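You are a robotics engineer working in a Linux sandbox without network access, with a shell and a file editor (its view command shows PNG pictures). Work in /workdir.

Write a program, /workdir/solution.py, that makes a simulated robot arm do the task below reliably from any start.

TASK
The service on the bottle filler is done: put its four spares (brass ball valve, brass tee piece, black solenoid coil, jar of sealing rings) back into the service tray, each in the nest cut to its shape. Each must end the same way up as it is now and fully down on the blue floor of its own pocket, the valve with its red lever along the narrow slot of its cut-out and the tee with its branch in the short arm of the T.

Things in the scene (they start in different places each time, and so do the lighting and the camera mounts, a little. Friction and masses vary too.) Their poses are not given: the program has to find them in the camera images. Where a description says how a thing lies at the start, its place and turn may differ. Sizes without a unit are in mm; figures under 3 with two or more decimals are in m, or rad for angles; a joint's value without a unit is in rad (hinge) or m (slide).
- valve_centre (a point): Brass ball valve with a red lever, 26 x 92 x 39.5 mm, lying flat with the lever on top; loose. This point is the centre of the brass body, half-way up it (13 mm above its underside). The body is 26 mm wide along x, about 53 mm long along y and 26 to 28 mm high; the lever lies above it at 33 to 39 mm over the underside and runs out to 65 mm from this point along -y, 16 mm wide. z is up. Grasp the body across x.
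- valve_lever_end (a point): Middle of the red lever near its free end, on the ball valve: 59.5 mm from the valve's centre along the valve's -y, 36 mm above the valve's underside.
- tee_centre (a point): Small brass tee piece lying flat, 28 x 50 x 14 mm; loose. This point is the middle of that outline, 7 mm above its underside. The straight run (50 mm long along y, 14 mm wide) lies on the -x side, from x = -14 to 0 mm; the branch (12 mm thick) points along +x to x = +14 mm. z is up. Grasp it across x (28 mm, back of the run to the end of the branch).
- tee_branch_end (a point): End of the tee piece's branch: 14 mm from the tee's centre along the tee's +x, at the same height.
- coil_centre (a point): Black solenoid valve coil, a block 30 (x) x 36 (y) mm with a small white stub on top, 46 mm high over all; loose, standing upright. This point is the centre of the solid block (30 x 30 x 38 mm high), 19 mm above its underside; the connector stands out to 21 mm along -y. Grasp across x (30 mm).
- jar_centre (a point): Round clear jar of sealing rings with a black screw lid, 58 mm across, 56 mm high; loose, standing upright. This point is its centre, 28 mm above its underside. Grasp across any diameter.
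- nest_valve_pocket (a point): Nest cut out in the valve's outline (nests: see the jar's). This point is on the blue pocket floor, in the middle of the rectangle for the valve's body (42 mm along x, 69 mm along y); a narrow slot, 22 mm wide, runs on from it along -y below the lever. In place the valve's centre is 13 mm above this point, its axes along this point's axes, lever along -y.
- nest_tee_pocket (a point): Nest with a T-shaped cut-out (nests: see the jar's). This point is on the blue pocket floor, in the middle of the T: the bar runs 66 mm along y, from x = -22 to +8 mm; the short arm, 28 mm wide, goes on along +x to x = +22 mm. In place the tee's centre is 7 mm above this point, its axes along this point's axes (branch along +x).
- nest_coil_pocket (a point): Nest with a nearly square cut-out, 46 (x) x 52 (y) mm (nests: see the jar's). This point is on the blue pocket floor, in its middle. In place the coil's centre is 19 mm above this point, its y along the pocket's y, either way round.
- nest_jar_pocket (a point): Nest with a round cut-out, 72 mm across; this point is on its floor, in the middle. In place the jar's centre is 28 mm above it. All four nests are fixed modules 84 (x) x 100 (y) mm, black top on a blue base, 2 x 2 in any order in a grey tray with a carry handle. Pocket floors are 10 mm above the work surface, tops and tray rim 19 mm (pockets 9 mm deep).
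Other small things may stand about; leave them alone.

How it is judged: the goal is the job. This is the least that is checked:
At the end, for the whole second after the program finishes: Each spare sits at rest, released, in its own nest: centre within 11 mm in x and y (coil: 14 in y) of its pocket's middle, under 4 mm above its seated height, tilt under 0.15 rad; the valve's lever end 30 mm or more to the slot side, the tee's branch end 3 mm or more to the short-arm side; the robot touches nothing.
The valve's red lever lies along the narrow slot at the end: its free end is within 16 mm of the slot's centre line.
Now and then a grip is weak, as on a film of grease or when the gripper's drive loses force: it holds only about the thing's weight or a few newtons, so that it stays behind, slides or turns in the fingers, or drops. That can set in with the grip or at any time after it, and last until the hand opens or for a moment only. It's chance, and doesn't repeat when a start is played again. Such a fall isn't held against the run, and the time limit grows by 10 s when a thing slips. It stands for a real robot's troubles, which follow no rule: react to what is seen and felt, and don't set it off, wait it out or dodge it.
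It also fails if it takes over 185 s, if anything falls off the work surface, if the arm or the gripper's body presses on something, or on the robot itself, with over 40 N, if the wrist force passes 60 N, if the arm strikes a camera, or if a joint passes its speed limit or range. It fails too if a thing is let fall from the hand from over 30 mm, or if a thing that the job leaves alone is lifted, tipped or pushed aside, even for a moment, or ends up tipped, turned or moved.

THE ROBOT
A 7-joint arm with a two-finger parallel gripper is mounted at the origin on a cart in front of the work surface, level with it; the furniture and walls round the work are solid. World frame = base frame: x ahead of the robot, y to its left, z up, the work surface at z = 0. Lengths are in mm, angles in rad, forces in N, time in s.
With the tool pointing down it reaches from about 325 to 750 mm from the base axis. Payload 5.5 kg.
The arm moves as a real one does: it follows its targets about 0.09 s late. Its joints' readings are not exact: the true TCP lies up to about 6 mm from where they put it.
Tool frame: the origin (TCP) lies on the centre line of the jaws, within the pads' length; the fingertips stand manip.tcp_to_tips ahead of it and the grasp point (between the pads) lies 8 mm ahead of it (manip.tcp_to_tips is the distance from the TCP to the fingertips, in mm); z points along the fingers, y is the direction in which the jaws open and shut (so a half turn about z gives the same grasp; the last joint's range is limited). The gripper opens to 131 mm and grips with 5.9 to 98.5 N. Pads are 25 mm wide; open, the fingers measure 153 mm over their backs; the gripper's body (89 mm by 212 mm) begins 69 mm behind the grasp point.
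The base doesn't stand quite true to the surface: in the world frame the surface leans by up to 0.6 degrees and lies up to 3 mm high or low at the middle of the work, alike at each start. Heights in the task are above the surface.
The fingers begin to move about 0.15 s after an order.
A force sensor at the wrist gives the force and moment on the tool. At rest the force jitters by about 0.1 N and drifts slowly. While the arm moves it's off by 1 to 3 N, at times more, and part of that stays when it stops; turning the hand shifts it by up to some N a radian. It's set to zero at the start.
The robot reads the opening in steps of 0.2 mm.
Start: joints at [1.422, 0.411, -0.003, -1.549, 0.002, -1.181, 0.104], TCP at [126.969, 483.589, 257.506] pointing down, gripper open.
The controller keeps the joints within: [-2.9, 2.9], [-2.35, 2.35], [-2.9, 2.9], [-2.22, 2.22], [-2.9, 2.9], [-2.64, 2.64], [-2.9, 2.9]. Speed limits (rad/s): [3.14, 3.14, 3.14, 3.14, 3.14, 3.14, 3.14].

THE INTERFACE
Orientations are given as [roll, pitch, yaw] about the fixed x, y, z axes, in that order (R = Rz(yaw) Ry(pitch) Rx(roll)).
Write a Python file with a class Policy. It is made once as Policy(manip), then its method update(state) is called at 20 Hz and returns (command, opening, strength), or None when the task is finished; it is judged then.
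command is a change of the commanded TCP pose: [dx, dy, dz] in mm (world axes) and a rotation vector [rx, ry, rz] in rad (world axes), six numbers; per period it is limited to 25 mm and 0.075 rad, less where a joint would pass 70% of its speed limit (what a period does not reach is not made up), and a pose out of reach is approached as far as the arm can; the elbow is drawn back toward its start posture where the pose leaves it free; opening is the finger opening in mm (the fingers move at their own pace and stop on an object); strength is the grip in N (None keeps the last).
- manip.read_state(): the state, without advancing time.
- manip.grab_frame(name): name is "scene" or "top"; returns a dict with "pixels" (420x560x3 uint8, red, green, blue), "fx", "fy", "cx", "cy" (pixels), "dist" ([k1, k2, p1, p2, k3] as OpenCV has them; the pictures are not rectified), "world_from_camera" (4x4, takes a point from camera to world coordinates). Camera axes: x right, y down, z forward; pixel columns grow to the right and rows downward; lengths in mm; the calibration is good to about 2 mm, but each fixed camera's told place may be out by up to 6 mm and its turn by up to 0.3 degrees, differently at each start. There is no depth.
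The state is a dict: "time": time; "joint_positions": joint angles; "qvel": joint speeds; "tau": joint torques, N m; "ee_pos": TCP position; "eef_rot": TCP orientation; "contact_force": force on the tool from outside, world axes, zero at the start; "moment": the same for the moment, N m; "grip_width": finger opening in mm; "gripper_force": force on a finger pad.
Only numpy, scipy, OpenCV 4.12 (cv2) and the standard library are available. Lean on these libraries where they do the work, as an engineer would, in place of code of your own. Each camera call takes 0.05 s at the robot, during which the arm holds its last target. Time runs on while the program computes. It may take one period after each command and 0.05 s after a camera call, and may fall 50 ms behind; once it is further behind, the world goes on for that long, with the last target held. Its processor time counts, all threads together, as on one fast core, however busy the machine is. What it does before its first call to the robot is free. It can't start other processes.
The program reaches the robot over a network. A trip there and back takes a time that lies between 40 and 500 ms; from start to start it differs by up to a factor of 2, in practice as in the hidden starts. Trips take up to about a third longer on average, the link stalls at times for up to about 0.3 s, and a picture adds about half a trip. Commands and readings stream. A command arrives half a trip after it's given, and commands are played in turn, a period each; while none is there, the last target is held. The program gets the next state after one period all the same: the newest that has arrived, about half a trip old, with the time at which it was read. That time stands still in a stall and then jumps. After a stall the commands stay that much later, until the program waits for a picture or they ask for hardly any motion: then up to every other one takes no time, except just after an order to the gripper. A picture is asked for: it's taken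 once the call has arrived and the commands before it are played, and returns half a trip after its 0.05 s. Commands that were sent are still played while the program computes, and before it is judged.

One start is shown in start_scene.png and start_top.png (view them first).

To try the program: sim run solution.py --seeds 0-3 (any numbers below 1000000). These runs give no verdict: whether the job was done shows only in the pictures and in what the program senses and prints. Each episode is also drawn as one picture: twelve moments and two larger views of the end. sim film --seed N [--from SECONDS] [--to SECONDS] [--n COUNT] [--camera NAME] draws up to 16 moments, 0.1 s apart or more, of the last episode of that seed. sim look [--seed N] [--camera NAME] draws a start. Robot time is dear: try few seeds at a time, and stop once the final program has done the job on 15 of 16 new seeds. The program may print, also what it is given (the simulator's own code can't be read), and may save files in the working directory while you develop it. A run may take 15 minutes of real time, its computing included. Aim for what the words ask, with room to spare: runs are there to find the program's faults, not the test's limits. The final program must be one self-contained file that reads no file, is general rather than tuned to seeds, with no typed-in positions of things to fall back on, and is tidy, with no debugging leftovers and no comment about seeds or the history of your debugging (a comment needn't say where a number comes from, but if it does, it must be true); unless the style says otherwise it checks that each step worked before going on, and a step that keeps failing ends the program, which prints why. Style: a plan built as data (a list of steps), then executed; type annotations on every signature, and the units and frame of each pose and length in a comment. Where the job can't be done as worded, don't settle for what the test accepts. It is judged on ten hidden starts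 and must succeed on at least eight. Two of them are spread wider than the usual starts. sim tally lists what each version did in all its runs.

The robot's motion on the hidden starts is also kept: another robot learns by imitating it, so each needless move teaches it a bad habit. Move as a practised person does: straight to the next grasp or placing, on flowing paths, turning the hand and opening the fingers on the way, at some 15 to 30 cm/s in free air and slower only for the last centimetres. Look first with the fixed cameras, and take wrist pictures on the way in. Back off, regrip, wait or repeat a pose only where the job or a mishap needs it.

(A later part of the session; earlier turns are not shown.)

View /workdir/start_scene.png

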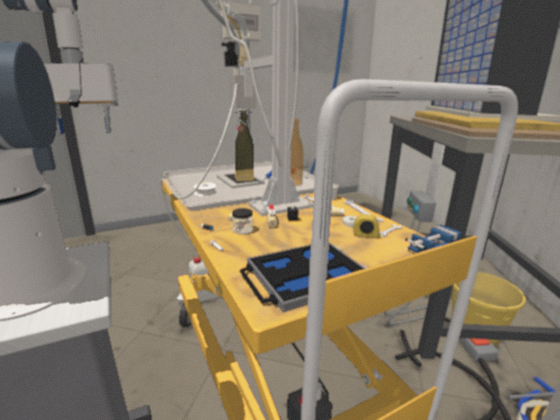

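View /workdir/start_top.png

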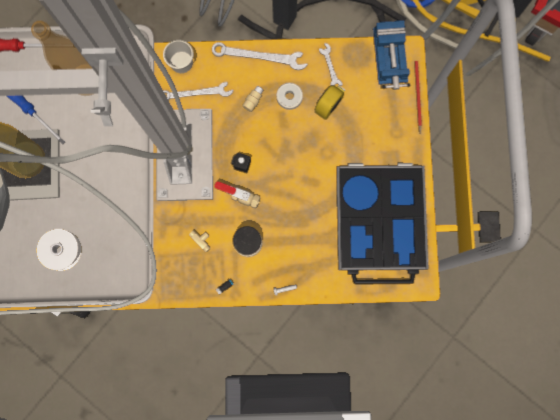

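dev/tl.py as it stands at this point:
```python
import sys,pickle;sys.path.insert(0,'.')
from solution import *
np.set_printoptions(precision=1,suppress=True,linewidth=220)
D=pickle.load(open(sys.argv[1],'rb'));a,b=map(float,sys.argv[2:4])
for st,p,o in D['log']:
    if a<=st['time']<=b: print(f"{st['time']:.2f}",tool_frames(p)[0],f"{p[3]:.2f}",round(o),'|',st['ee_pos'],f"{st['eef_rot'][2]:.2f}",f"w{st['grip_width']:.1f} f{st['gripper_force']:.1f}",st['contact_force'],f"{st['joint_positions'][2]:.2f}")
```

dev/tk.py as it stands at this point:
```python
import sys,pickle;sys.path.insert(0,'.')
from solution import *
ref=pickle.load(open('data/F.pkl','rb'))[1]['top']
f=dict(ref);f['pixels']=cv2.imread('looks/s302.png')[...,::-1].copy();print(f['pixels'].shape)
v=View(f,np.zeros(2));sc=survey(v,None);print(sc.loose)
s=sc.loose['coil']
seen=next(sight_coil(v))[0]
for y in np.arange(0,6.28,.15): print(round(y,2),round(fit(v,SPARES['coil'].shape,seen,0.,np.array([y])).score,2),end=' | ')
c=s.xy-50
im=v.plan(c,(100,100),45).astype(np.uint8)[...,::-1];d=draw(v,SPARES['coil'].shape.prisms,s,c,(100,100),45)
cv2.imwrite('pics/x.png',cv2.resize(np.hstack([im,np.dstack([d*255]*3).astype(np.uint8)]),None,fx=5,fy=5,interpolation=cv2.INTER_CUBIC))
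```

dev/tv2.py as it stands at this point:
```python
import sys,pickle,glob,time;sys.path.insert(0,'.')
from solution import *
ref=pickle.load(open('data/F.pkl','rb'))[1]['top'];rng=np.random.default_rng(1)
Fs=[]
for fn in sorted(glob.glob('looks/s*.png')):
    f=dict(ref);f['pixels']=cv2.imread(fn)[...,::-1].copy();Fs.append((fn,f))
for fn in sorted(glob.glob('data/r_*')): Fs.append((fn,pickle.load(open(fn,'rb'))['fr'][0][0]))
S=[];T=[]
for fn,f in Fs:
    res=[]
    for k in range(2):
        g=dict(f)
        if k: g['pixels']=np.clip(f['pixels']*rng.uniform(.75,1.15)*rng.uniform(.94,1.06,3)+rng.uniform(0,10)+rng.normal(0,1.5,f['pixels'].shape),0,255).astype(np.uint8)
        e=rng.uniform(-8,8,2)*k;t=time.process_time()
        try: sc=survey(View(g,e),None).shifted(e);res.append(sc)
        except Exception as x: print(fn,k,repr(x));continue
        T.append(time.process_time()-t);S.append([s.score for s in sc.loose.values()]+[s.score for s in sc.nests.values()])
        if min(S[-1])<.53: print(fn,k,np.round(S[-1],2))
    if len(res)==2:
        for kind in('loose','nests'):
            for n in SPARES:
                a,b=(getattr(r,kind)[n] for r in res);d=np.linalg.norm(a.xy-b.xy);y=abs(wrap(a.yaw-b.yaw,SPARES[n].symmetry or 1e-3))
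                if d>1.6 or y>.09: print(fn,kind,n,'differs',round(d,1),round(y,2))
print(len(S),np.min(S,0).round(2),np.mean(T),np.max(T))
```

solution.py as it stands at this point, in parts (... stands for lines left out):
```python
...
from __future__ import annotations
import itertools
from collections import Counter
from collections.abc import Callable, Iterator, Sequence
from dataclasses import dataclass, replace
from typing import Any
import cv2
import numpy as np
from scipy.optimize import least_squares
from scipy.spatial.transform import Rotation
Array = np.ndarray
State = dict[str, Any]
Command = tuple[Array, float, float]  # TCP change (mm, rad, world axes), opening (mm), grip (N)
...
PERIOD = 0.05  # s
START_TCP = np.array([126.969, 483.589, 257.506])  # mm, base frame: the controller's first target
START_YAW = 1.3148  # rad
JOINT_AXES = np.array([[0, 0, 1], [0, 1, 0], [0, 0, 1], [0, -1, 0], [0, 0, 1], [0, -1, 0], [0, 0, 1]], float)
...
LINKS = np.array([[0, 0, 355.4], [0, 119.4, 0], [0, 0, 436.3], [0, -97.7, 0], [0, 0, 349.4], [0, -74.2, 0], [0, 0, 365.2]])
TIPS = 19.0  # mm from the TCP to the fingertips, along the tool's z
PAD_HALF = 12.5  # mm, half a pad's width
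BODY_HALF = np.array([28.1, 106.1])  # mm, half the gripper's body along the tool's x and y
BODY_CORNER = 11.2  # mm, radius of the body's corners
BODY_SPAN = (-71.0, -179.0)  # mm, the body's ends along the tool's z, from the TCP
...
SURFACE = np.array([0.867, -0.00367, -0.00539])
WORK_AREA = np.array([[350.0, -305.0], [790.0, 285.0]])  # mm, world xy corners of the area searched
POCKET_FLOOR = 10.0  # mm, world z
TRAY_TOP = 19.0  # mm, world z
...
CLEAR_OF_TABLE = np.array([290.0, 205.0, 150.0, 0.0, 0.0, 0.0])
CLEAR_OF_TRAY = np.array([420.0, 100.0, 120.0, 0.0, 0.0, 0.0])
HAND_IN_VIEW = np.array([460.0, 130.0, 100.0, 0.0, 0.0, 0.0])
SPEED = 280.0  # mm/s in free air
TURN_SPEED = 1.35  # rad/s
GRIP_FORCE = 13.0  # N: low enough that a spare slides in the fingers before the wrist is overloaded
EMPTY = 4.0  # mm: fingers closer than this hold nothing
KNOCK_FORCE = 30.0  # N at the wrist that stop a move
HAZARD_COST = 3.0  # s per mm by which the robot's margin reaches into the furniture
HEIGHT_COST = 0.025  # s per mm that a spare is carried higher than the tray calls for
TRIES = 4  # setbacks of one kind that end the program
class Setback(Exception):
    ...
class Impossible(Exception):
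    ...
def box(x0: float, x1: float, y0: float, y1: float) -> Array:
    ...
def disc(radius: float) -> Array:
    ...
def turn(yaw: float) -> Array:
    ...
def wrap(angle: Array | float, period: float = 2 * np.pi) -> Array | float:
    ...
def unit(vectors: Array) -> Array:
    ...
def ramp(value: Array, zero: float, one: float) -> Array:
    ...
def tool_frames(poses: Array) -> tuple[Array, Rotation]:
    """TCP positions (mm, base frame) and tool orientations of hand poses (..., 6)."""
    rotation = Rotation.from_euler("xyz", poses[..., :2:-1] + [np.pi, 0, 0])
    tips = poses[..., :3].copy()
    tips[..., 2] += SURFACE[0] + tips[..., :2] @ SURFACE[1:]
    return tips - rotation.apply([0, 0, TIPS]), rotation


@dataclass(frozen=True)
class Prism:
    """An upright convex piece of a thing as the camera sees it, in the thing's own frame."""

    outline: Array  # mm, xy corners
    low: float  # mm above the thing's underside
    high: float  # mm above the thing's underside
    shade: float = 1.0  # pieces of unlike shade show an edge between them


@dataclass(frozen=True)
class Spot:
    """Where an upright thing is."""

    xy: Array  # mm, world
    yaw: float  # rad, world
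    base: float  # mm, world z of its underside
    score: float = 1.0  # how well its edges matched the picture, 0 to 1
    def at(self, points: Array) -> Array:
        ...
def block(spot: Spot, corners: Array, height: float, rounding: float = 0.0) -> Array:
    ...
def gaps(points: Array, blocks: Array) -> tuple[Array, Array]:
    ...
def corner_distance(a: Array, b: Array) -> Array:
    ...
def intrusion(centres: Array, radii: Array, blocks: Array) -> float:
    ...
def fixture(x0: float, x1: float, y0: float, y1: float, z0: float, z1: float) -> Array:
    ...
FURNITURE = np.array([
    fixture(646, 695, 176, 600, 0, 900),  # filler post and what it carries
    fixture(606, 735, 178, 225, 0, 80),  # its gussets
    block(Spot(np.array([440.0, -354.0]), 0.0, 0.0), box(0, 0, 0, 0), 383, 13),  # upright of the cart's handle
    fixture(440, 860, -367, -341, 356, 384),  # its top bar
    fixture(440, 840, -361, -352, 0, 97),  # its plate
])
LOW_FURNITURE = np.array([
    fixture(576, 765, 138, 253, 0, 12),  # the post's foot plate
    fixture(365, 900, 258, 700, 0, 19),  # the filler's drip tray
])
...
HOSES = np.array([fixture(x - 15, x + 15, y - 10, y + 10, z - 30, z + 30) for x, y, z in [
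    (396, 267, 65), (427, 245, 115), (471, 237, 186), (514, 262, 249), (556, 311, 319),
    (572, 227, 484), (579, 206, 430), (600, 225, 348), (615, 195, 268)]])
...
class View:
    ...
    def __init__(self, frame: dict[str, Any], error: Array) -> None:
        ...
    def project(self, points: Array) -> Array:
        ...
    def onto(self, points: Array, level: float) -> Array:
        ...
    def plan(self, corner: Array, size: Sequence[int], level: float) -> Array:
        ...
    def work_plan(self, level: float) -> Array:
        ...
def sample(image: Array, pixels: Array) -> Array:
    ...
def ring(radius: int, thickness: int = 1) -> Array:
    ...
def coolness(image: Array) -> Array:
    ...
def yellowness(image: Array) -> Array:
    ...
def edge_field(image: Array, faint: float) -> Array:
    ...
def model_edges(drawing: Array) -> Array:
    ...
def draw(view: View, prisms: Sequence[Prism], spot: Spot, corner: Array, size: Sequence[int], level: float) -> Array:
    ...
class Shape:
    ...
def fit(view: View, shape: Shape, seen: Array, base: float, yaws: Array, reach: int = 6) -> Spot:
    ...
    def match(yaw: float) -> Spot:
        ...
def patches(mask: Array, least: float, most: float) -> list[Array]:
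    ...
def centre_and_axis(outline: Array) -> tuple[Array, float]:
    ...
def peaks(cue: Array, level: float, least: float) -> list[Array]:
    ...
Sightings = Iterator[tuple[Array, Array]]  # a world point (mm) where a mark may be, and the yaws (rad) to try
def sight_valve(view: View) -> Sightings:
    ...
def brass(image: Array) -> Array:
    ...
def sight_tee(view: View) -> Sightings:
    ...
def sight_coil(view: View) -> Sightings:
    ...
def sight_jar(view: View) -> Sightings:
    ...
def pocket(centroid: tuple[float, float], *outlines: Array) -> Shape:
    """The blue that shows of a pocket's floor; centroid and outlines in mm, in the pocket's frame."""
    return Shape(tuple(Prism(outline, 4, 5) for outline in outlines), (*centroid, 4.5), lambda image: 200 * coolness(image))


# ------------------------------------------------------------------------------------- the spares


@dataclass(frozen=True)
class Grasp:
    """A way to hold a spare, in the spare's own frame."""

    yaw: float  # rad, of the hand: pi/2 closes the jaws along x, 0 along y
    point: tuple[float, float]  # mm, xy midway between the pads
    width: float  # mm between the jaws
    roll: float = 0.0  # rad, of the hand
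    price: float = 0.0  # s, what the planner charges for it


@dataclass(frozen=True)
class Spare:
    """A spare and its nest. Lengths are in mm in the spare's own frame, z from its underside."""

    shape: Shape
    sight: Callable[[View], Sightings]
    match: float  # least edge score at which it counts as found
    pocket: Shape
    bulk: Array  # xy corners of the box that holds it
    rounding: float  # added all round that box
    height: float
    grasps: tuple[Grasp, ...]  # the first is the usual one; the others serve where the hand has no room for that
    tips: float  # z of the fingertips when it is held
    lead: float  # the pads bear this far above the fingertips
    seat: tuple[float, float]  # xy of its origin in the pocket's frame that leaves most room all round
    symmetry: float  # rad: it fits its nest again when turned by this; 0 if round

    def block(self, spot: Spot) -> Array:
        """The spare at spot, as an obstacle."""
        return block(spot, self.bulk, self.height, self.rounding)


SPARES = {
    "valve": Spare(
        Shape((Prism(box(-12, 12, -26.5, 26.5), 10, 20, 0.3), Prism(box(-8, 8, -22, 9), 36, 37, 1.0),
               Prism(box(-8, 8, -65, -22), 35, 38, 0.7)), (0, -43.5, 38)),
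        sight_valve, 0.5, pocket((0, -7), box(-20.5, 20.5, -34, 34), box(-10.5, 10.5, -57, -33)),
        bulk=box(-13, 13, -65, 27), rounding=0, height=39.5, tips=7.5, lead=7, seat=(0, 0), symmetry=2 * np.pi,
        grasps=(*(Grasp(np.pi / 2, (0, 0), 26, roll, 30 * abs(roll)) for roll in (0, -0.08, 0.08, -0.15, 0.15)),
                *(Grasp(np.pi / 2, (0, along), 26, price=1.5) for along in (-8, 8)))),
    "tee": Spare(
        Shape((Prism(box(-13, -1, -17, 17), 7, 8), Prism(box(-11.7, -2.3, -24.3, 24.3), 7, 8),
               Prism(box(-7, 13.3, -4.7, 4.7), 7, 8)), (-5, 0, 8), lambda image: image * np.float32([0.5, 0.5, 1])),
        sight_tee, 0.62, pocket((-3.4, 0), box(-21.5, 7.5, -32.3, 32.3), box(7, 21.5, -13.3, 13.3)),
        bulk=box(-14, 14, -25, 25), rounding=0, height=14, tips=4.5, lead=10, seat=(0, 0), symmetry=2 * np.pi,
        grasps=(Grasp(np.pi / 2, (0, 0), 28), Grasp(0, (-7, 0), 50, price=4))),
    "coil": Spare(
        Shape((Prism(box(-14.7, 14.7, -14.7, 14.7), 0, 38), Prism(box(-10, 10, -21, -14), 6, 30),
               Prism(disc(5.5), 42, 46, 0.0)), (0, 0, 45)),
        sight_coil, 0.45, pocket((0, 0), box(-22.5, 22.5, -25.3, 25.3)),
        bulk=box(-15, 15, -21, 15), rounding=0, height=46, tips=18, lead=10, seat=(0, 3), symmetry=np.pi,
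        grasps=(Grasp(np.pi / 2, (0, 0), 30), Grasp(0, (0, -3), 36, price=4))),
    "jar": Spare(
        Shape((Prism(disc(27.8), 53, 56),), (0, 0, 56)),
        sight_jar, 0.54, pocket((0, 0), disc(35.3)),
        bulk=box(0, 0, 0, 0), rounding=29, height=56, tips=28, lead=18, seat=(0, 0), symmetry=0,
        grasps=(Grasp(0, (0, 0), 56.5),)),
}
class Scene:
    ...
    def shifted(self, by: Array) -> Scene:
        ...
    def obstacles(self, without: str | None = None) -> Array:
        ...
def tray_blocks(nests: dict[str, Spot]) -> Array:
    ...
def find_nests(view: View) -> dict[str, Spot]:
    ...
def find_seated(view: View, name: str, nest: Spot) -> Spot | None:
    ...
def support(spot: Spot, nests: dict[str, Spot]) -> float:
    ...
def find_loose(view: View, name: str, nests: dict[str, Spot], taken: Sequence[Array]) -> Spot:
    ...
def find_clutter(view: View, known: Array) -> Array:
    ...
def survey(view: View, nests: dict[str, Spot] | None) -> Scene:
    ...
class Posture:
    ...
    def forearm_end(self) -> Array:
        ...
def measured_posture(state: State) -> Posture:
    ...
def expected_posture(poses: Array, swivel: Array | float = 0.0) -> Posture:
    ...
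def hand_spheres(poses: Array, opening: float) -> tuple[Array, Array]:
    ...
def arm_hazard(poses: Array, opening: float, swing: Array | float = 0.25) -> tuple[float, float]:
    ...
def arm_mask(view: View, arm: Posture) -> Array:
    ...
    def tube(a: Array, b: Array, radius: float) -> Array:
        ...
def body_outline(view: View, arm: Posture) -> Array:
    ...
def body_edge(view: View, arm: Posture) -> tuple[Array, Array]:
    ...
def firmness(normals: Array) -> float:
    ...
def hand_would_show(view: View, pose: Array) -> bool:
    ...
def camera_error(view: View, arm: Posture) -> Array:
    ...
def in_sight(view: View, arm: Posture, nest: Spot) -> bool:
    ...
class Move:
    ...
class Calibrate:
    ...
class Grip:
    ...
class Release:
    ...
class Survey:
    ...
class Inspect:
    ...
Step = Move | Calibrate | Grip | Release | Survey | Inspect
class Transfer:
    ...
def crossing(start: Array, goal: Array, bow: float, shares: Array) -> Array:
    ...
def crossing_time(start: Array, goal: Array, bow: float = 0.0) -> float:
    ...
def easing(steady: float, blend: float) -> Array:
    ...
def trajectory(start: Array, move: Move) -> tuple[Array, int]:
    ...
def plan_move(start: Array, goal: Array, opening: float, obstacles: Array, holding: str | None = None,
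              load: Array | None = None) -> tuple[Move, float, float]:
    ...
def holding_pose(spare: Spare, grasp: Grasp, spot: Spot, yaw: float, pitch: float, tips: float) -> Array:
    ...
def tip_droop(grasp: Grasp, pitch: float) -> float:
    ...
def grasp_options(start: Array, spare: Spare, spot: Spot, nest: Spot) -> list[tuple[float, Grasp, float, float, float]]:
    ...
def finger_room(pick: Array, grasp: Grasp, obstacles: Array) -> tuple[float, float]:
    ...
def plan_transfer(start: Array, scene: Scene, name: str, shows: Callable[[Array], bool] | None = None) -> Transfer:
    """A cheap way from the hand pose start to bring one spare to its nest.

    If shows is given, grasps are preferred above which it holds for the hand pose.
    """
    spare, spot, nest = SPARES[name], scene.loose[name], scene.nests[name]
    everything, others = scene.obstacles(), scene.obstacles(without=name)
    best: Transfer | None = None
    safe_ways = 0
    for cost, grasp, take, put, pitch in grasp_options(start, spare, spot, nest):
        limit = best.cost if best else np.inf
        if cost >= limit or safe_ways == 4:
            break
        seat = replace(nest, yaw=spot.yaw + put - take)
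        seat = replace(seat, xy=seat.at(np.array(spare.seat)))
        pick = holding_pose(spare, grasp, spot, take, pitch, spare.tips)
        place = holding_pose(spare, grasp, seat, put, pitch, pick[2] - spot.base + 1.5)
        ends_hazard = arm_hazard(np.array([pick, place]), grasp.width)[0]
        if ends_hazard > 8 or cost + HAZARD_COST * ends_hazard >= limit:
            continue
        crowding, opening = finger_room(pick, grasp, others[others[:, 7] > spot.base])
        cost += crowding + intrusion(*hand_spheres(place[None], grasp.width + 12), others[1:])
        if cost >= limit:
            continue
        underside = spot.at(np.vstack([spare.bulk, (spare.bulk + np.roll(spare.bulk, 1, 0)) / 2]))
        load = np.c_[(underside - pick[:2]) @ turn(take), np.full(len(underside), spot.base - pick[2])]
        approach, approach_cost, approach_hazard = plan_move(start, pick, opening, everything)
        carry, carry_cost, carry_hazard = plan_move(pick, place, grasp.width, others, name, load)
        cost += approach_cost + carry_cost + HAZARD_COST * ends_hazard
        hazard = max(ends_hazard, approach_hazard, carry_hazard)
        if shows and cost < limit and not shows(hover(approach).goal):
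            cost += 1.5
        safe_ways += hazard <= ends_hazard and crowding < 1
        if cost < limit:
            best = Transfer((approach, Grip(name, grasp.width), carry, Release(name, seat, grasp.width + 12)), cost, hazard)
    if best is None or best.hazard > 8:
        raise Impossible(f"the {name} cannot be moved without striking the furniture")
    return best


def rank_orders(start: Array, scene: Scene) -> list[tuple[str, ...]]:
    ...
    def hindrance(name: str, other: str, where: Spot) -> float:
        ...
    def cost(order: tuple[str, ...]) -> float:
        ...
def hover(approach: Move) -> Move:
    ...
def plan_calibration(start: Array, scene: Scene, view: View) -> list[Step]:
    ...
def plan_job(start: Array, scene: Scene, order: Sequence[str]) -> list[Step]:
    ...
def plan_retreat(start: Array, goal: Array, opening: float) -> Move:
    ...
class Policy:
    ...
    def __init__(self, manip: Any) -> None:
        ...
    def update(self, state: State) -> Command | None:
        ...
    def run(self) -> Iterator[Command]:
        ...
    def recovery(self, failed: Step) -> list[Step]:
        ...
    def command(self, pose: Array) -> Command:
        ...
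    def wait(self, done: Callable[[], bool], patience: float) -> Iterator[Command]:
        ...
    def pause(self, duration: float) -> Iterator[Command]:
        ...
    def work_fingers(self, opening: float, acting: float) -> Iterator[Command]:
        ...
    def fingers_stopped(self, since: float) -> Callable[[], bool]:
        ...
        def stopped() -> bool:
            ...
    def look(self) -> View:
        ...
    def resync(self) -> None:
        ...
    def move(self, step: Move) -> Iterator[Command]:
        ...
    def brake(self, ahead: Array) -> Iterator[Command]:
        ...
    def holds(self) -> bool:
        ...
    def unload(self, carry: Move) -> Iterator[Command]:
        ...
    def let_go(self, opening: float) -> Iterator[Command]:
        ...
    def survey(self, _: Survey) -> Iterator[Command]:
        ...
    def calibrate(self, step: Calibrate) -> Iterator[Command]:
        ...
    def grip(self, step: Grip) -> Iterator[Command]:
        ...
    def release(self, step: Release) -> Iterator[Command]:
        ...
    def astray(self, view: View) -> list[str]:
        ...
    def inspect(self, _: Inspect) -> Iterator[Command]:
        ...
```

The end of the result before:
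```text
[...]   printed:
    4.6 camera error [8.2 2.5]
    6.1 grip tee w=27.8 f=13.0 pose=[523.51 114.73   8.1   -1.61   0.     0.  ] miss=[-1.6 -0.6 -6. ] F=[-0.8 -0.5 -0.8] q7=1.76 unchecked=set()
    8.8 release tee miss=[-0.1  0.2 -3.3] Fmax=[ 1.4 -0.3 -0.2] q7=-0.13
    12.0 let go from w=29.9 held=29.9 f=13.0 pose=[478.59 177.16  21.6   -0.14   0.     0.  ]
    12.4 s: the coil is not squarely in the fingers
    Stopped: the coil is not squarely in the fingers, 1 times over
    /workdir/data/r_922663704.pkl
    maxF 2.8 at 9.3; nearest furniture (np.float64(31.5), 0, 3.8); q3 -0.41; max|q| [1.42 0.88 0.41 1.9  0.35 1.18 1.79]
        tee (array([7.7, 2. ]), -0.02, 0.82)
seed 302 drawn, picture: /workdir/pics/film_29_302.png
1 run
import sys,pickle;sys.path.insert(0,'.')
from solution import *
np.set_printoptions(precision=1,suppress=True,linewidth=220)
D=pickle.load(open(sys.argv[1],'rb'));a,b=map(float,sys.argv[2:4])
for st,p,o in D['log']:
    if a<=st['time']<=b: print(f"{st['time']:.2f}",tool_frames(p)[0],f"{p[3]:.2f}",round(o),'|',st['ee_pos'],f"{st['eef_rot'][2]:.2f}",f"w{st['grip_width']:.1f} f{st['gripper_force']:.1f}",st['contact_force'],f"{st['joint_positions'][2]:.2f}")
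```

```bash
cd /workdir && cat dev/tb.py; python3 dev/tb.py data/r_922; python3 dev/tl.py data/r_922663704.pkl 7.5 9.6; cat > dev/tk.py <<'E'
import sys,pickle;sys.path.insert(0,'.')
from solution import *
D=pickle.load(open(sys.argv[1],'rb'))
ims=[]
for f,s in D['fr']:
    v=View(f,D['error']);c=D['nests']['tee'][0]-60
    ims.append(v.plan(c,(120,120),15).astype(np.uint8)[...,::-1])
print(D['nests'],D['want'])
cv2.imwrite('pics/x.png',cv2.resize(np.hstack(ims),None,fx=4,fy=4,interpolation=cv2.INTER_CUBIC))
E
python3 dev/tk.py data/r_922663704.pkl
```

View /workdir/pics/x.png

```text
import sys,pickle,glob;sys.path.insert(0,'.')
from solution import *
np.set_printoptions(precision=1,suppress=True,linewidth=200)
A=[];b=[];nm=[]
for fn in sorted(glob.glob('data/r_*')):
    if fn<sys.argv[1]: continue
    D=pickle.load(open(fn,'rb'))
    if not D['nests']: continue
    v=View(D['fr'][-1][0],D['error']);N={n:Spot(*k,10.) for n,k in D['nests'].items()};L=D['log']
    ev=[i for i in range(1,len(L)) if (L[i][2]==0)!=(L[i-1][2]==0)]
    for i,j in zip(ev[::2],ev[1::2]):
        pk,pl=L[i][1],L[j][1];n=min(N,key=lambda n:np.linalg.norm(N[n].xy-pl[:2]));p=find_seated(v,n,N[n])
        if np.linalg.norm(N[n].xy-pl[:2])>15 or p is None or n not in D['want']: continue
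        e=p.xy-D['want'][n][0];u,w=turn(pk[3])[:,0],turn(pl[3])[:,0]
        A.append(np.c_[np.eye(2),-np.outer(w,u)]);b.append(e);nm.append(n)
A=np.array(A);b=np.array(b);nm=np.array(nm)
x=np.linalg.lstsq(A.reshape(-1,4),b.ravel(),rcond=None)[0];r=b-A@x;print(len(b),'place bias',x[:2],'pick bias',x[2:],'rms',np.sqrt((b**2).mean(0)),'->',r.std(0))
for n in SPARES: print(n,b[nm==n].mean(0),b[nm==n].std(0),r[nm==n].mean(0),r[nm==n].std(0),abs(b[nm==n]).max(0))
64 place bias [1.2 0.4] pick bias [-0.2  1.1] rms [2.8 2.3] -> [2.4 2.3]
valve [1.1 1.2] [2.2 1.2] [0.1 0.8] [2.2 1.2] [6.  3.3]
tee [ 2.3 -2. ] [2.6 3. ] [ 0.7 -2.4] [2.6 2.9] [6.2 7.7]
coil [1.1 1. ] [2.4 1.1] [-0.1  0.5] [1.9 1.2] [6.7 4. ]
jar [0.4 1.2] [2.4 0.8] [-0.8  1.2] [2.4 0.8] [6.  2.3]
7.53 [ 472.  -110.5   64.2] -0.27 0 | [490.  -32.5  65.9] -0.74 w27.8 f13.0 [-0.6 -1.1 -0.6] 0.04
7.58 [ 469.7 -120.7   64.2] -0.21 0 | [487.1 -45.4  66. ] -0.67 w27.8 f13.0 [-0.8  0.  -0.4] 0.06
7.63 [ 467.5 -130.1   63.9] -0.15 0 | [484.5 -56.4  66.1] -0.60 w27.8 f13.0 [ 0.8 -0.5 -0.8] 0.07
7.67 [ 465.6 -138.4   63.4] -0.10 0 | [482.4 -65.6  66.2] -0.55 w27.8 f13.0 [ 0.5 -1.  -0.3] 0.08
7.72 [ 464.1 -145.4   62.4] -0.06 0 | [479.9 -76.7  66.3] -0.48 w27.8 f13.0 [ 0.1 -1.3 -0.6] 0.10
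7.78 [ 462.8 -150.9   61.1] -0.03 0 | [476.9 -89.6  66.4] -0.40 w27.8 f13.0 [-0.4 -0.1 -0.6] 0.11
7.83 [ 461.9 -154.9   59.3] -0.00 0 | [ 474.4 -100.6   66.4] -0.34 w27.8 f13.0 [-0.7  0.2 -0.6] 0.13
7.88 [ 461.2 -157.6   57.2] 0.02 0 | [ 471.8 -111.5   66.5] -0.28 w27.8 f13.0 [-0.6 -2.1 -0.1] 0.14
7.93 [ 460.9 -159.3   54.9] 0.03 0 | [ 469.4 -121.9   66.5] -0.22 w27.8 f13.0 [-1.6 -0.3 -1.1] 0.15
7.98 [ 460.7 -160.1   52.4] 0.03 0 | [ 467.2 -131.6   66.3] -0.16 w27.8 f13.0 [ 0.  -0.3 -0.1] 0.16
8.03 [ 460.6 -160.4   49.9] 0.03 0 | [ 465.6 -138.9   66. ] -0.12 w27.8 f13.0 [ 0.2 -0.8 -0.7] 0.17
8.07 [ 460.6 -160.4   47.5] 0.03 0 | [ 463.8 -146.4   65.2] -0.08 w27.8 f13.0 [-0.1 -1.7 -1.4] 0.18
8.13 [ 460.6 -160.4   45.4] 0.03 0 | [ 462.6 -153.5   64.8] -0.04 w27.8 f13.0 [-0.9 -1.3 -1.4] 0.18
8.18 [ 460.6 -160.4   43.6] 0.03 0 | [ 462.6 -158.2   64.7] -0.02 w27.8 f13.0 [-1.  -1.5 -0.2] 0.18
8.23 [ 460.6 -160.4   42.3] 0.03 0 | [ 462.9 -161.1   63.7] 0.00 w27.8 f13.0 [-0.3 -1.9  0.8] 0.18
8.28 [ 460.6 -160.4   41.3] 0.03 0 | [ 463.  -161.5   61.3] 0.02 w27.8 f13.0 [-0.7 -0.6 -0.4] 0.18
8.33 [ 460.6 -160.4   40.2] 0.03 0 | [ 463.7 -160.5   58.3] 0.03 w27.8 f13.0 [ 0.6  0.3 -0.5] 0.18
8.38 [ 460.6 -160.4   40.2] 0.03 0 | [ 463.4 -160.9   54.6] 0.03 w27.8 f13.0 [ 1.4 -0.3 -0.2] 0.18
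8.43 [ 460.6 -160.4   40.2] 0.03 40 | [ 461.5 -161.9   51.4] 0.03 w27.8 f13.0 [-0.4 -0.7 -0.4] 0.17
8.48 [ 460.6 -160.4   40.2] 0.03 40 | [ 459.5 -161.7   47.3] 0.03 w27.8 f13.0 [-0.3 -0.9 -0.3] 0.17
8.53 [ 460.6 -160.4   41.4] 0.03 40 | [ 458.5 -161.1   44.9] 0.03 w27.8 f13.0 [-0.8 -0.1 -1.2] 0.16
8.58 [ 460.6 -160.4   42.6] 0.03 40 | [ 458.5 -160.5   42.5] 0.03 w27.8 f13.0 [-0.2 -0.2 -0.5] 0.15
8.62 [ 460.6 -160.4   43.8] 0.03 40 | [ 459.1 -160.4   41.6] 0.03 w27.8 f13.0 [-0.5 -0.4 -0. ] 0.15
8.68 [ 460.6 -160.4   43.8] 0.03 40 | [ 459.8 -160.2   40.7] 0.03 w27.8 f13.0 [ 0.2 -0.5 -0.3] 0.15
8.73 [ 460.6 -160.4   43.8] 0.03 40 | [ 459.9 -160.1   40.2] 0.03 w27.8 f13.0 [-0.3 -0.6 -0.6] 0.14
8.78 [ 460.6 -160.4   43.8] 0.03 40 | [ 460.1 -160.2   40.3] 0.03 w27.8 f13.0 [-0.4 -0.3 -0.6] 0.14
8.83 [ 460.6 -160.4   44.2] 0.03 40 | [ 460.5 -160.2   40.5] 0.03 w30.6 f0.0 [-0.5 -0.5 -0.6] 0.14
8.88 [ 460.6 -160.4   45.8] 0.03 40 | [ 461.1 -160.4   41.1] 0.03 w35.8 f0.0 [-0.6 -1.  -0.2] 0.13
8.93 [ 460.6 -160.4   49.5] 0.03 40 | [ 461.6 -160.4   41.7] 0.03 w38.6 f0.0 [ 0.4 -0.2 -0.2] 0.13
8.98 [ 460.6 -160.4   55.6] 0.03 40 | [ 460.7 -160.1   42.1] 0.03 w39.5 f0.0 [-0.5 -0.4 -0.3] 0.13
9.03 [ 460.6 -160.4   63.9] 0.03 40 | [ 460.5 -160.2   42.6] 0.03 w39.9 f0.0 [-0.4 -0.8  0. ] 0.12
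9.08 [ 460.6 -160.    73. ] 0.03 40 | [ 460.7 -160.3   43.1] 0.03 w39.9 f0.0 [-0.1 -0.1 -0. ] 0.12
9.13 [ 460.7 -159.    81.2] 0.03 40 | [ 460.8 -160.4   43.5] 0.03 w39.9 f0.0 [-0.4 -0.2 -0. ] 0.12
9.18 [ 460.8 -157.    87.4] 0.03 52 | [ 460.6 -160.4   44. ] 0.03 w39.9 f0.0 [-0.6 -0.2 -0. ] 0.11
9.22 [ 461.  -153.7   91.1] 0.03 52 | [ 460.1 -160.2   44.3] 0.03 w39.9 f0.0 [-0.  -0.7 -0.4] 0.11
9.28 [ 461.2 -148.7   92.6] 0.03 52 | [ 458.1 -159.5   46.6] 0.03 w39.9 f0.0 [-1.2 -0.5 -2.2] 0.11
9.32 [ 461.6 -141.9   92.9] 0.02 52 | [ 457.4 -159.4   50.9] 0.03 w39.9 f0.0 [-1.1 -0.8 -2.5] 0.11
9.38 [ 462.  -133.4   92.9] 0.02 52 | [ 458.1 -159.6   60.5] 0.03 w39.9 f0.0 [-0.  -0.7 -0. ] 0.11
9.43 [ 462.6 -123.2   92.8] 0.01 52 | [ 458.9 -159.7   68.4] 0.03 w39.9 f0.0 [-0.2  0.1  0.1] 0.11
9.47 [ 463.2 -111.7   92.8] 0.01 52 | [ 459.9 -159.4   77.6] 0.03 w39.9 f0.0 [-0.5 -0.8  1.1] 0.10
9.53 [463.9 -99.2  92.7] 0.00 52 | [ 460.9 -157.8   86.1] 0.03 w39.9 f0.0 [-0.1 -0.6  1.5] 0.10
9.57 [464.6 -86.1  92.6] -0.01 52 | [ 461.4 -155.5   90.1] 0.03 w41.7 f0.0 [-0.1 -2.1  1.1] 0.10
{'valve': (array([ 570.67858342, -157.45914519]), np.float64(-1.538722185708298)), 'tee': (array([ 460.60230561, -160.44114319]), np.float64(-1.538722185708298)), 'coil': (array([ 462.20877842, -244.6283272 ]), np.float64(-1.538722185708298)), 'jar': (array([ 561.79044826, -242.55587345]), np.float64(-1.538722185708298))} {'tee': (array([ 460.60230561, -160.44114319]), np.float64(4.744463121471289))}
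```

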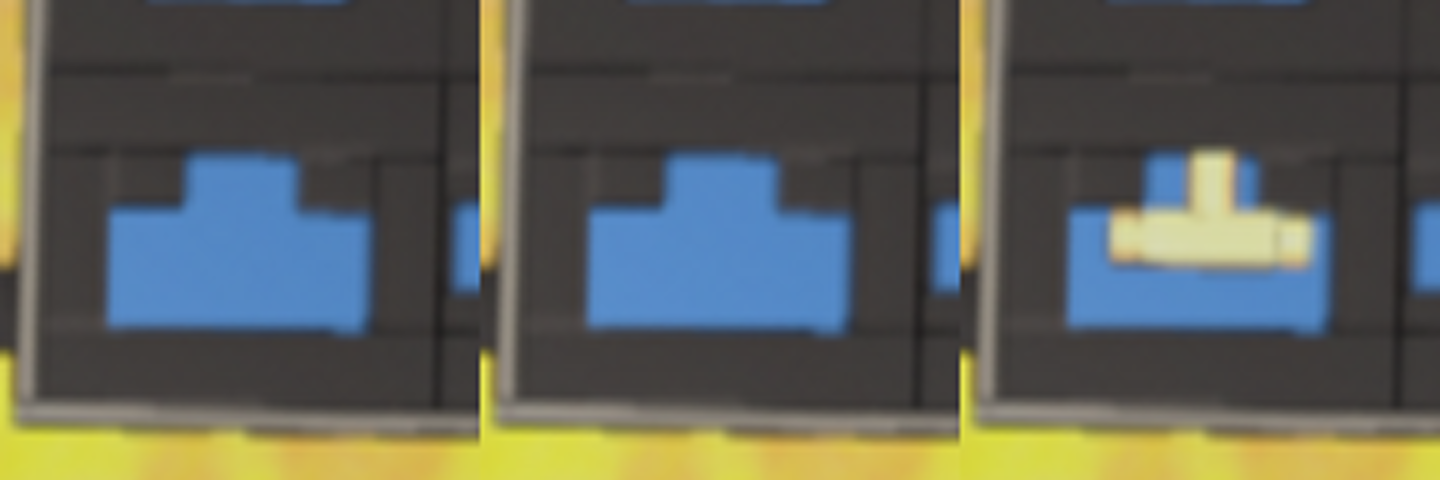

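```bash
cd /workdir && cat > dev/tm.py <<'E'
import sys,pickle,glob;sys.path.insert(0,'.')
from solution import *
np.set_printoptions(precision=1,suppress=True,linewidth=200)
for fn in sorted(glob.glob('data/r_*')):
    if fn<sys.argv[1]: continue
    D=pickle.load(open(fn,'rb'))
    if not D['nests']: continue
    v=View(D['fr'][-1][0],D['error']);N={n:Spot(*k,10.) for n,k in D['nests'].items()}
    out=[]
    for n in SPARES:
        p=find_seated(v,n,N[n])
        out.append(f"{n} {((p.xy-D['want'][n][0])@turn(N[n].yaw)) if p and n in D['want'] else None}".ljust(18))
    L=D['log'];ev=[i for i in range(1,len(L)) if (L[i][2]==0)!=(L[i-1][2]==0)]
    for i,j in zip(ev[::2],ev[1::2]):
        if np.linalg.norm(N['tee'].xy-L[j][1][:2])<15: out.append(f"{L[j][1][2]:.1f} {L[j][1][3]:.2f} {L[j][1][4]:.2f} pick {L[i][1][2]:.1f}")
    print(fn[7:],*out)
E
python3 dev/tm.py data/r_
```

```text
922403915.pkl valve [-2.8  0.9]  tee [2.2 2.3]      coil [-2.1 -1.7]   jar [-1.6 -0.6]    20.2 -0.17 0.00 pick 4.0
922423600.pkl valve [-0.8  2.3]  tee [1.4 4.5]      coil [0.3 0.7]     jar [-0.3  1.7]    21.2 0.01 0.00 pick 4.5
922424023.pkl valve [-3.2 -1.5]  tee [-4.8  1.8]    coil [-4.4  6.4]   jar [ 0.  -0.7]    24.2 -1.63 -0.24 pick 6.3
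922424045.pkl valve [-0.9  5.1]  tee [5.7 4.4]      coil [-0.4  4.1]   jar [-1.2  3.2]    21.2 0.15 0.00 pick 4.5
922426312.pkl valve [-2.9  5.6]  tee [-2.1  4.6]    coil [-1.5 -1.2]   jar [-0.4 -1.4]    21.2 -3.30 0.00 pick 4.5
922447580.pkl valve [-0.5 -1. ]  tee [-3.4  0.4]    coil [-0.5  3. ]   jar [-1.  -0.4]    24.2 -1.63 -0.24 pick 6.3
922447621.pkl valve [-2.5  1. ]  tee [-0.4  4.4]    coil [-1.6 -0.6]   jar [-1.9  1.1]    24.2 1.41 -0.24 pick 6.3
922447761.pkl valve [-1.9 -1.4]  tee [ 3.7 -0. ]    coil [-1.   0.1]   jar [-2.5 -2.1]    22.2 0.08 -0.08 pick 4.5
922447825.pkl valve [ 0.7 -2.6]  tee [3.4 4.7]      coil [-0.3  2.4]   jar [-1.7  4.3]    21.2 0.15 0.00 pick 4.5
922463710.pkl valve [0.7 1.4]    tee [1.5 6.4]      coil [-0.3 -0.4]   jar [-0.8  2.3]    21.2 -0.08 0.00 pick 4.5
922463771.pkl valve [-1.6  2.7]  tee [ 1.3 -2. ]    coil [-0.2  3.3]   jar [-1.  0.]      21.2 -3.10 0.00 pick 4.5
922464364.pkl valve [-1.7  2.1]  tee [0.1 1.5]      coil [-0.9  1.5]   jar [-0.2  1.3]    21.2 -0.15 0.00 pick 4.5
922464411.pkl valve [ 1.  -0.2]  tee [5.3 4.4]      coil [ 0.7 -0.2]   jar [-2.5  0.9]    21.2 -0.19 0.00 pick 4.5
922467420.pkl valve [-1.2  1. ]  tee [ 3.4 -3.2]    coil [-1.  -2.7]   jar [-2.3  3.3]    21.2 -0.02 0.00 pick 4.5
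922628041.pkl valve [-1.  1.]    tee [3.2 0.8]      coil None          jar [-0.6 -6. ]    26.5 -0.01 0.24 pick 6.3 21.2 -0.01 0.00 pick 21.2
922630696.pkl valve [-1.9 -0.2]  tee None           coil None          jar [-1.6 -1.5]    24.0 0.14 0.00 pick 4.5
922663704.pkl valve None         tee [7.7 2. ]      coil None          jar None           21.2 0.03 0.00 pick 4.5
```

```bash
cd /workdir && cat > dev/tn.py <<'E'
import sys,pickle,glob;sys.path.insert(0,'.')
from solution import *
Fs=[pickle.load(open(fn,'rb'))['fr'][0][0] for fn in sorted(glob.glob('data/r_*'))]
F=pickle.load(open('data/F.pkl','rb'))
V=[View(f,np.zeros(2)) for f in Fs];S=[survey(v,None).loose['coil'] for v in V]
for lo,hi in [(0,8),(2,14),(4,18),(6,30),(10,26),(18,34),(26,38)]:
    sh=Shape((Prism(box(-14.7, 14.7, -14.7, 14.7), 0, 38), Prism(box(-10, 10, -21, -14), lo, hi),Prism(disc(5.5), 42, 46, 0.0)), (0, 0, 45))
    print(lo,hi,np.mean([fit(v,sh,np.r_[s.xy,45],0.,s.yaw+np.array([0,.01])).score for v,s in zip(V,S)]).round(3))
ims=[]
items=F.values() if isinstance(F,dict) else F
for d in list(items)[:12]:
    s=survey(View(d['top'],np.zeros(2)),None).loose['coil'];v=View(d['scene'],np.zeros(2));p=v.project(np.r_[s.xy,22][None])[0]
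    print(s.xy,s.yaw,v.eye)
    ims.append(cv2.resize(cv2.getRectSubPix(d['scene']['pixels'],(40,40),tuple(map(float,p)))[...,::-1],None,fx=8,fy=8,interpolation=cv2.INTER_CUBIC))
cv2.imwrite('pics/x.png',np.hstack(ims[:5]))
E
python3 dev/tn.py
```

View /workdir/pics/x.png

```text
0 8 0.839
2 14 0.858
4 18 0.865
6 30 0.847
10 26 0.868
18 34 0.852
26 38 0.838
[514.33333333 124.33333333] -0.7131853071795855 [ 211.10157983 -692.80473097  370.97355861]
[646.66666667  -6.33333333] 2.21 [ 194.91918124 -711.20379251  368.47642693]
[691.33333333 -61.66666667] 3.09 [ 190.29184443 -711.45638978  377.09042978]
[392.33333333 204.33333333] 0.79 [ 199.86323938 -699.75706994  381.24826333]
[453.33333333 173.66666667] -1.373185307179587 [ 182.31382535 -687.35035988  389.31932537]
[589.33333333  94.66666667] 0.52 [ 176.32628074 -698.09790886  365.44234507]
```

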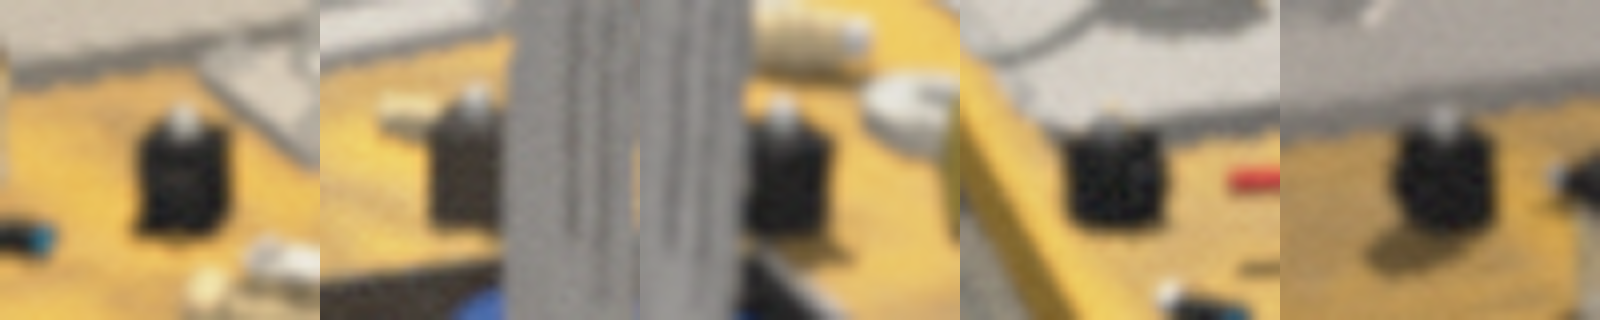

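```bash
cd /workdir && cat > dev/to.py <<'E'
import sys,pickle;sys.path.insert(0,'.')
import solution as S
from solution import *
np.set_printoptions(precision=2,suppress=True,linewidth=200)
D=pickle.load(open('data/r_922663704.pkl','rb'))
sc=survey(View(D['fr'][0][0],np.zeros(2)),None).shifted(-D['error']);print(sc.clutter,sc.loose)
start=np.array([460.6,-160.4,22,0.03,0,0])
sc=replace(sc,loose={k:v for k,v in sc.loose.items() if k!='tee'},seated={'tee':sc.nests['tee']})
t=plan_transfer(start,sc,'coil');print(t)
S.SPARES['coil']=replace(S.SPARES['coil'],grasps=S.SPARES['coil'].grasps[:1])
t=plan_transfer(start,sc,'coil');print(t)
for o in grasp_options(start,S.SPARES['coil'],sc.loose['coil'],sc.nests['coil'])[:12]: print(np.round([o[0],*o[2:]],2))
E
python3 dev/to.py
```

```text
[[472.07  91.1    0.43   5.83  17.95   0.     0.    11.66]
 [775.14  58.49   0.98   6.24  10.82   0.     0.    12.48]
 [390.9   -5.44   0.13   5.72  22.77   0.     0.    11.44]
 [771.34 -24.97   1.57  25.5    9.5    0.     0.    19.  ]] {'valve': Spot(xy=array([635.11,  38.86]), yaw=np.float64(0.7009206703323048), base=0.0, score=0.8029273748397827), 'tee': Spot(xy=array([523.51, 114.73]), yaw=np.float64(3.1000000000000005), base=0.0, score=0.9234278202056885), 'coil': Spot(xy=array([478.17, 174.19]), yaw=np.float64(3.0), base=0.0, score=0.8843176960945129), 'jar': Spot(xy=array([597.62, -43.92]), yaw=np.float64(0.0), base=0.0, score=0.9691019058227539)}
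Transfer(steps=(Move(goal=array([478.59, 177.16,  18.  ,  -0.14,   0.  ,   0.  ]), cruise=np.float64(74.0), slack=18.0, bow=0, opening=52, holding=None), Grip(name='coil', width=36), Move(goal=array([ 462.21, -244.63,   29.5 ,   -1.54,    0.  ,    0.  ]), cruise=np.float64(64.0), slack=12.0, bow=0, opening=36, holding='coil'), Release(name='coil', spot=Spot(xy=array([ 459.21, -244.72]), yaw=np.float64(1.6028704678814947), base=10.0, score=0.6515491604804993), opening=48)), cost=np.float64(8.160332711572412), hazard=0.0)
Transfer(steps=(Move(goal=array([478.52, 176.62,  18.  ,  -1.71,   0.24,   0.  ]), cruise=np.float64(75.82155952330379), slack=18.0, bow=0, opening=46, holding=None), Grip(name='coil', width=30), Move(goal=array([ 462.76, -244.61,   29.5 ,    0.03,    0.24,    0.  ]), cruise=np.float64(64.0), slack=12.0, bow=0, opening=30, holding='coil'), Release(name='coil', spot=Spot(xy=array([ 465.21, -244.53]), yaw=np.float64(4.744463121471288), base=10.0, score=0.6515491604804993), opening=42)), cost=np.float64(7.7152666906046194), hazard=0.0)
[3.53 1.43 0.03 0.  ]
[ 3.94 -1.71  0.03  0.  ]
[ 4.33 -1.71 -3.11  0.  ]
[ 4.36  1.43  0.03 -0.08]
[4.36 1.43 0.03 0.08]
[ 4.77 -1.71  0.03 -0.08]
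[ 4.77 -1.71  0.03  0.08]
[ 5.17 -1.71 -3.11 -0.08]
[ 5.17 -1.71 -3.11  0.08]
[ 5.58  1.43  0.03 -0.16]
[5.58 1.43 0.03 0.16]
[ 5.99 -1.71  0.03 -0.16]
```

```bash
cd /workdir && python3 - <<'E'
s=open('solution.py').read()
def r(a,b):
    global s
    assert s.count(a)==1,a
    s=s.replace(a,b)
r('''    price: float = 0.0  # s, what the planner charges for it
''','''    price: float = 0.0  # s, what the planner charges for it
    higher: float = 0.0  # mm by which the fingertips stay above their usual place
    drift: float = 0.0  # mm along x that the spare rolls as it is let go
''')
r("grasps=(Grasp(np.pi / 2, (0, 0), 28), Grasp","grasps=(Grasp(np.pi / 2, (0, 0), 28, drift=2), Grasp")
r("Grasp(0, (0, -3), 36, price=4))),","Grasp(0, (0, 0), 30, price=4, higher=8))),  # above the connector")
r("Prism(box(-10, 10, -21, -14), 6, 30)","Prism(box(-10, 10, -21, -14), 10, 24)")
r('''        pick = holding_pose(spare, grasp, spot, take, pitch, spare.tips)
        place = holding_pose(spare, grasp, seat, put, pitch, pick[2] - spot.base + 1.5)
''','''        aim = replace(seat, xy=seat.at(np.array([-grasp.drift, 0])))
        pick = holding_pose(spare, grasp, spot, take, pitch, spare.tips + grasp.higher)
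        place = holding_pose(spare, grasp, aim, put, pitch, pick[2] - spot.base + 1.5)
''')
r("how well its edges matched the picture, 0 to 1","how well its edges matched the picture: about 1 if fully")
open('solution.py','w').write(s)
E
awk 'length>130' solution.py
cat > dev/force.py <<'E'
for _n in ('tee','coil'): SPARES[_n]=replace(SPARES[_n],grasps=SPARES[_n].grasps[::-1][:1])
E
cat solution.py dev/force.py dev/tail.py > dev/forced.py; sim run dev/forced.py --seeds 302; python3 dev/tv2.py
```

```text
    return Posture(origins[4], origins[6], unit(origins[5] - origins[6]), origins[7], Rotation.from_euler("xyz", state["eef_rot"]))
            options += [(cost + 8 * abs(pitch) + 30 * pitch**2, grasp, take, take + by, pitch) for pitch in np.arange(-6, 7) * 0.08]
seed 302: ran (30.37 s, 0.88 s of it while the program computed)
  peaks (forces smoothed over 0.04 s; joint_speed as a share of its limit): {'wrist_N': 16.46, 'joint_speed': 0.54}
  printed:
    4.1 camera error [9.6 3.2]
    5.6 grip coil w=29.9 f=13.0 pose=[476.71 173.83  29.6   -0.14   0.     0.  ] miss=[-0.7 -0.4 -5.3] F=[-0.   0.   1.3] q7=0.48 unchecked=set()
    8.7 release coil miss=[-1.7  0.6 -6.2] Fmax=[ 0.5  4.2 17.5] q7=0.97
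    12.1 grip tee w=49.7 f=13.0 pose=[529.85 113.71   8.1   -0.04  -0.08   0.  ] miss=[-1.  -0.2 -2.2] F=[-0.2 -0.8 -0.2] q7=0.47 unchecked=set()
    14.8 release tee miss=[ 0.4 -0.  -3. ] Fmax=[-0.5 -1.2  0.2] q7=-1.69
    17.4 grip jar w=56.4 f=13.0 pose=[596.16 -44.62  31.6    1.6    0.     0.  ] miss=[-0.7  0.1 -1.9] F=[-0.1  0.1 -0.9] q7=-1.46 unchecked={'tee'}
    19.7 release jar miss=[ 0.4 -1.3 -2.8] Fmax=[-0.1  0.4 -1.3] q7=-1.83
    23.1 grip valve w=25.6 f=12.9 pose=[633.29  38.59  11.1    2.27  -0.08   0.  ] miss=[-0.8  0.2 -2.2] F=[-0.4  0.7 -2.8] q7=-2.05 unchecked=set()
    26.3 release valve miss=[-1.6  0.  -5.8] Fmax=[-0.7 -1.4 -4. ] q7=-0.40
    28.6 s: all four spares are seen seated in their nests
    /workdir/data/r_922679121.pkl
    maxF 18.0 at 8.6; nearest furniture (np.float64(12.8), 0, 22.2); q3 -0.29; max|q| [1.42 0.92 0.4  1.97 0.29 1.18 2.05]
        coil (array([-5.4, -3.2]), 0.02, 0.72)
        tee (array([0.8, 5.4]), 0.02, 0.85)
        jar (array([ 2. , -0.3]), -1.54, 0.67)
        valve (array([ 0.8, -0.1]), 0.02, 1.04)
seed 302 drawn, picture: /workdir/pics/film_30_302.png
1 run
looks/s244.png loose valve differs 2.3 0.03
looks/s47.png 0 [0.9  0.99 0.92 0.96 0.65 0.63 0.59 0.51]
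296 [0.62 0.82 0.7  0.7  0.65 0.63 0.58 0.51] 0.48067953803378405 0.6480686390000017
```

```bash
cd /workdir && python3 - <<'E'
s=open('solution.py').read()
def r(a,b):
    global s
    assert s.count(a)==1,a
    s=s.replace(a,b)
r('''    return Posture(origins[4], origins[6], unit(origins[5] - origins[6]), origins[7], Rotation.from_euler("xyz", state["eef_rot"]))
''','''    tool = Rotation.from_euler("xyz", state["eef_rot"])
    return Posture(origins[4], origins[6], unit(origins[5] - origins[6]), origins[7], tool)
''')
r('''            options += [(cost + 8 * abs(pitch) + 30 * pitch**2, grasp, take, take + by, pitch) for pitch in np.arange(-6, 7) * 0.08]
''','''            options += [(cost + 8 * abs(pitch) + 30 * pitch**2, grasp, take, take + by, pitch)
                        for pitch in np.arange(-6, 7) * 0.08]
''')
open('solution.py','w').write(s)
E
python3 dev/tp.py | tail -8; sim run solution.py --seeds 304-307
```

```text
40 0.48 0.11 0.09 T23.3 n0.73 s0.86 4 True -45  y-1.2 o46|coil y-0.2 w30 c59|y1.5 o42|valve y-0.2 w26 c48 b45|y2.1 o44 h|tee y-0.2 w28 c46 h|y-0.2 o72 h|jar y-0.2 w56 c69 h|y-0.2 o68
41 0.58 0.02 0.09 T21.4 n0.81 s0.84 3 True 0  y1.3 o42|valve y0.1 w26 c48|y0.1 o72|jar y0.1 w56 c69|y-1.4 o46|coil y0.1 P0.16 w30 c59|y0.7 o44 h|tee y0.1 w28 c92 h|y0.1 o40
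42 0.48 0.06 0.06 T21.7 n0.84 s0.89 4 True 0  y1.3 o72 h|jar y1.3 w56 c90 h|y2.4 o42|valve y0.1 w26 c48|y0.5 o44 h|tee y0.1 w28 c46 h|y-0.2 o46|coil y0.1 w30 c59 b-45|y0.1 o42
43 0.53 0.07 0.14 T22.8 n0.80 s0.89 4 True 0  y0.9 o72|jar y0.9 w56 c69 b-90|y-0.4 o42|valve y0.1 w26 c48|y-1.3 o46 h|coil y0.1 w30 c59 h|y-1.1 o44|tee y-3.0 w28 c76|y-2.4 o40
44 0.52 0.02 0.11 T21.1 n0.82 s0.89 3 True 0  y0.6 o44|tee y-3.0 w28 c46 b-45|y-2.2 o42|valve y-3.0 P0.08 w26 c48|y-2.2 o72 h|jar y-2.2 w56 c69 h|y-2.5 o46 h|coil y-3.0 w30 c90 h|y-2.4 o42
45 0.54 0.03 0.03 T23.0 n0.76 s0.86 3 True 0  y1.7 o72|jar y1.7 w56 c69|y-1.2 o42|valve y0.1 w26 c48|y-0.7 o44|tee y-3.0 w28 c46|y-0.0 o46|coil y0.1 P-0.16 w30 c59|y0.1 o42
46 0.50 0.10 0.09 T22.4 n0.83 s0.87 4 True 0  y1.3 o72|jar y1.3 w56 c69|y1.9 o46 h|coil y0.0 P0.08 w30 c106 h|y1.0 o44|tee y0.0 w28 c46 b-45|y0.3 o42|valve y0.0 w26 c54|y0.0 o38
47 0.48 0.02 0.10 T21.7 n0.57 s0.91 4 True 0  y1.5 o42|valve y-0.2 w26 c48|y-2.1 o44|tee y-0.2 P0.08 w28 c46 b-45|y-0.6 o46 h|coil y-0.2 w30 c59 b-45 h|y-0.2 o72 h|jar y-0.2 w56 c69 h|y-0.2 o68
seed 304: ran (33.62 s, 0.57 s of it while the program computed)
  peaks (forces smoothed over 0.04 s; joint_speed as a share of its limit): {'wrist_N': 14.21, 'joint_speed': 0.37}
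  printed:
    32.1 s: all four spares are seen seated in their nests
seed 305: ran (31.01 s, 0.61 s of it while the program computed)
  peaks (forces smoothed over 0.04 s; joint_speed as a share of its limit): {'wrist_N': 11.65, 'joint_speed': 0.48}
  printed:
    29.5 s: all four spares are seen seated in their nests
seed 306: ran (32.65 s, 0.55 s of it while the program computed)
  peaks (forces smoothed over 0.04 s; joint_speed as a share of its limit): {'wrist_N': 4.18, 'joint_speed': 0.36}
  printed:
    31.1 s: all four spares are seen seated in their nests
seed 307: ran (28.35 s, 0.49 s of it while the program computed)
  peaks (forces smoothed over 0.04 s; joint_speed as a share of its limit): {'wrist_N': 3.91, 'joint_speed': 0.25}
  printed:
    26.8 s: all four spares are seen seated in their nests
seed 304 drawn, picture: /workdir/pics/film_34_304.png
seed 305 drawn, picture: /workdir/pics/film_34_305.png
seed 306 drawn, picture: /workdir/pics/film_34_306.png
seed 307 drawn, picture: /workdir/pics/film_34_307.png
4 run
```

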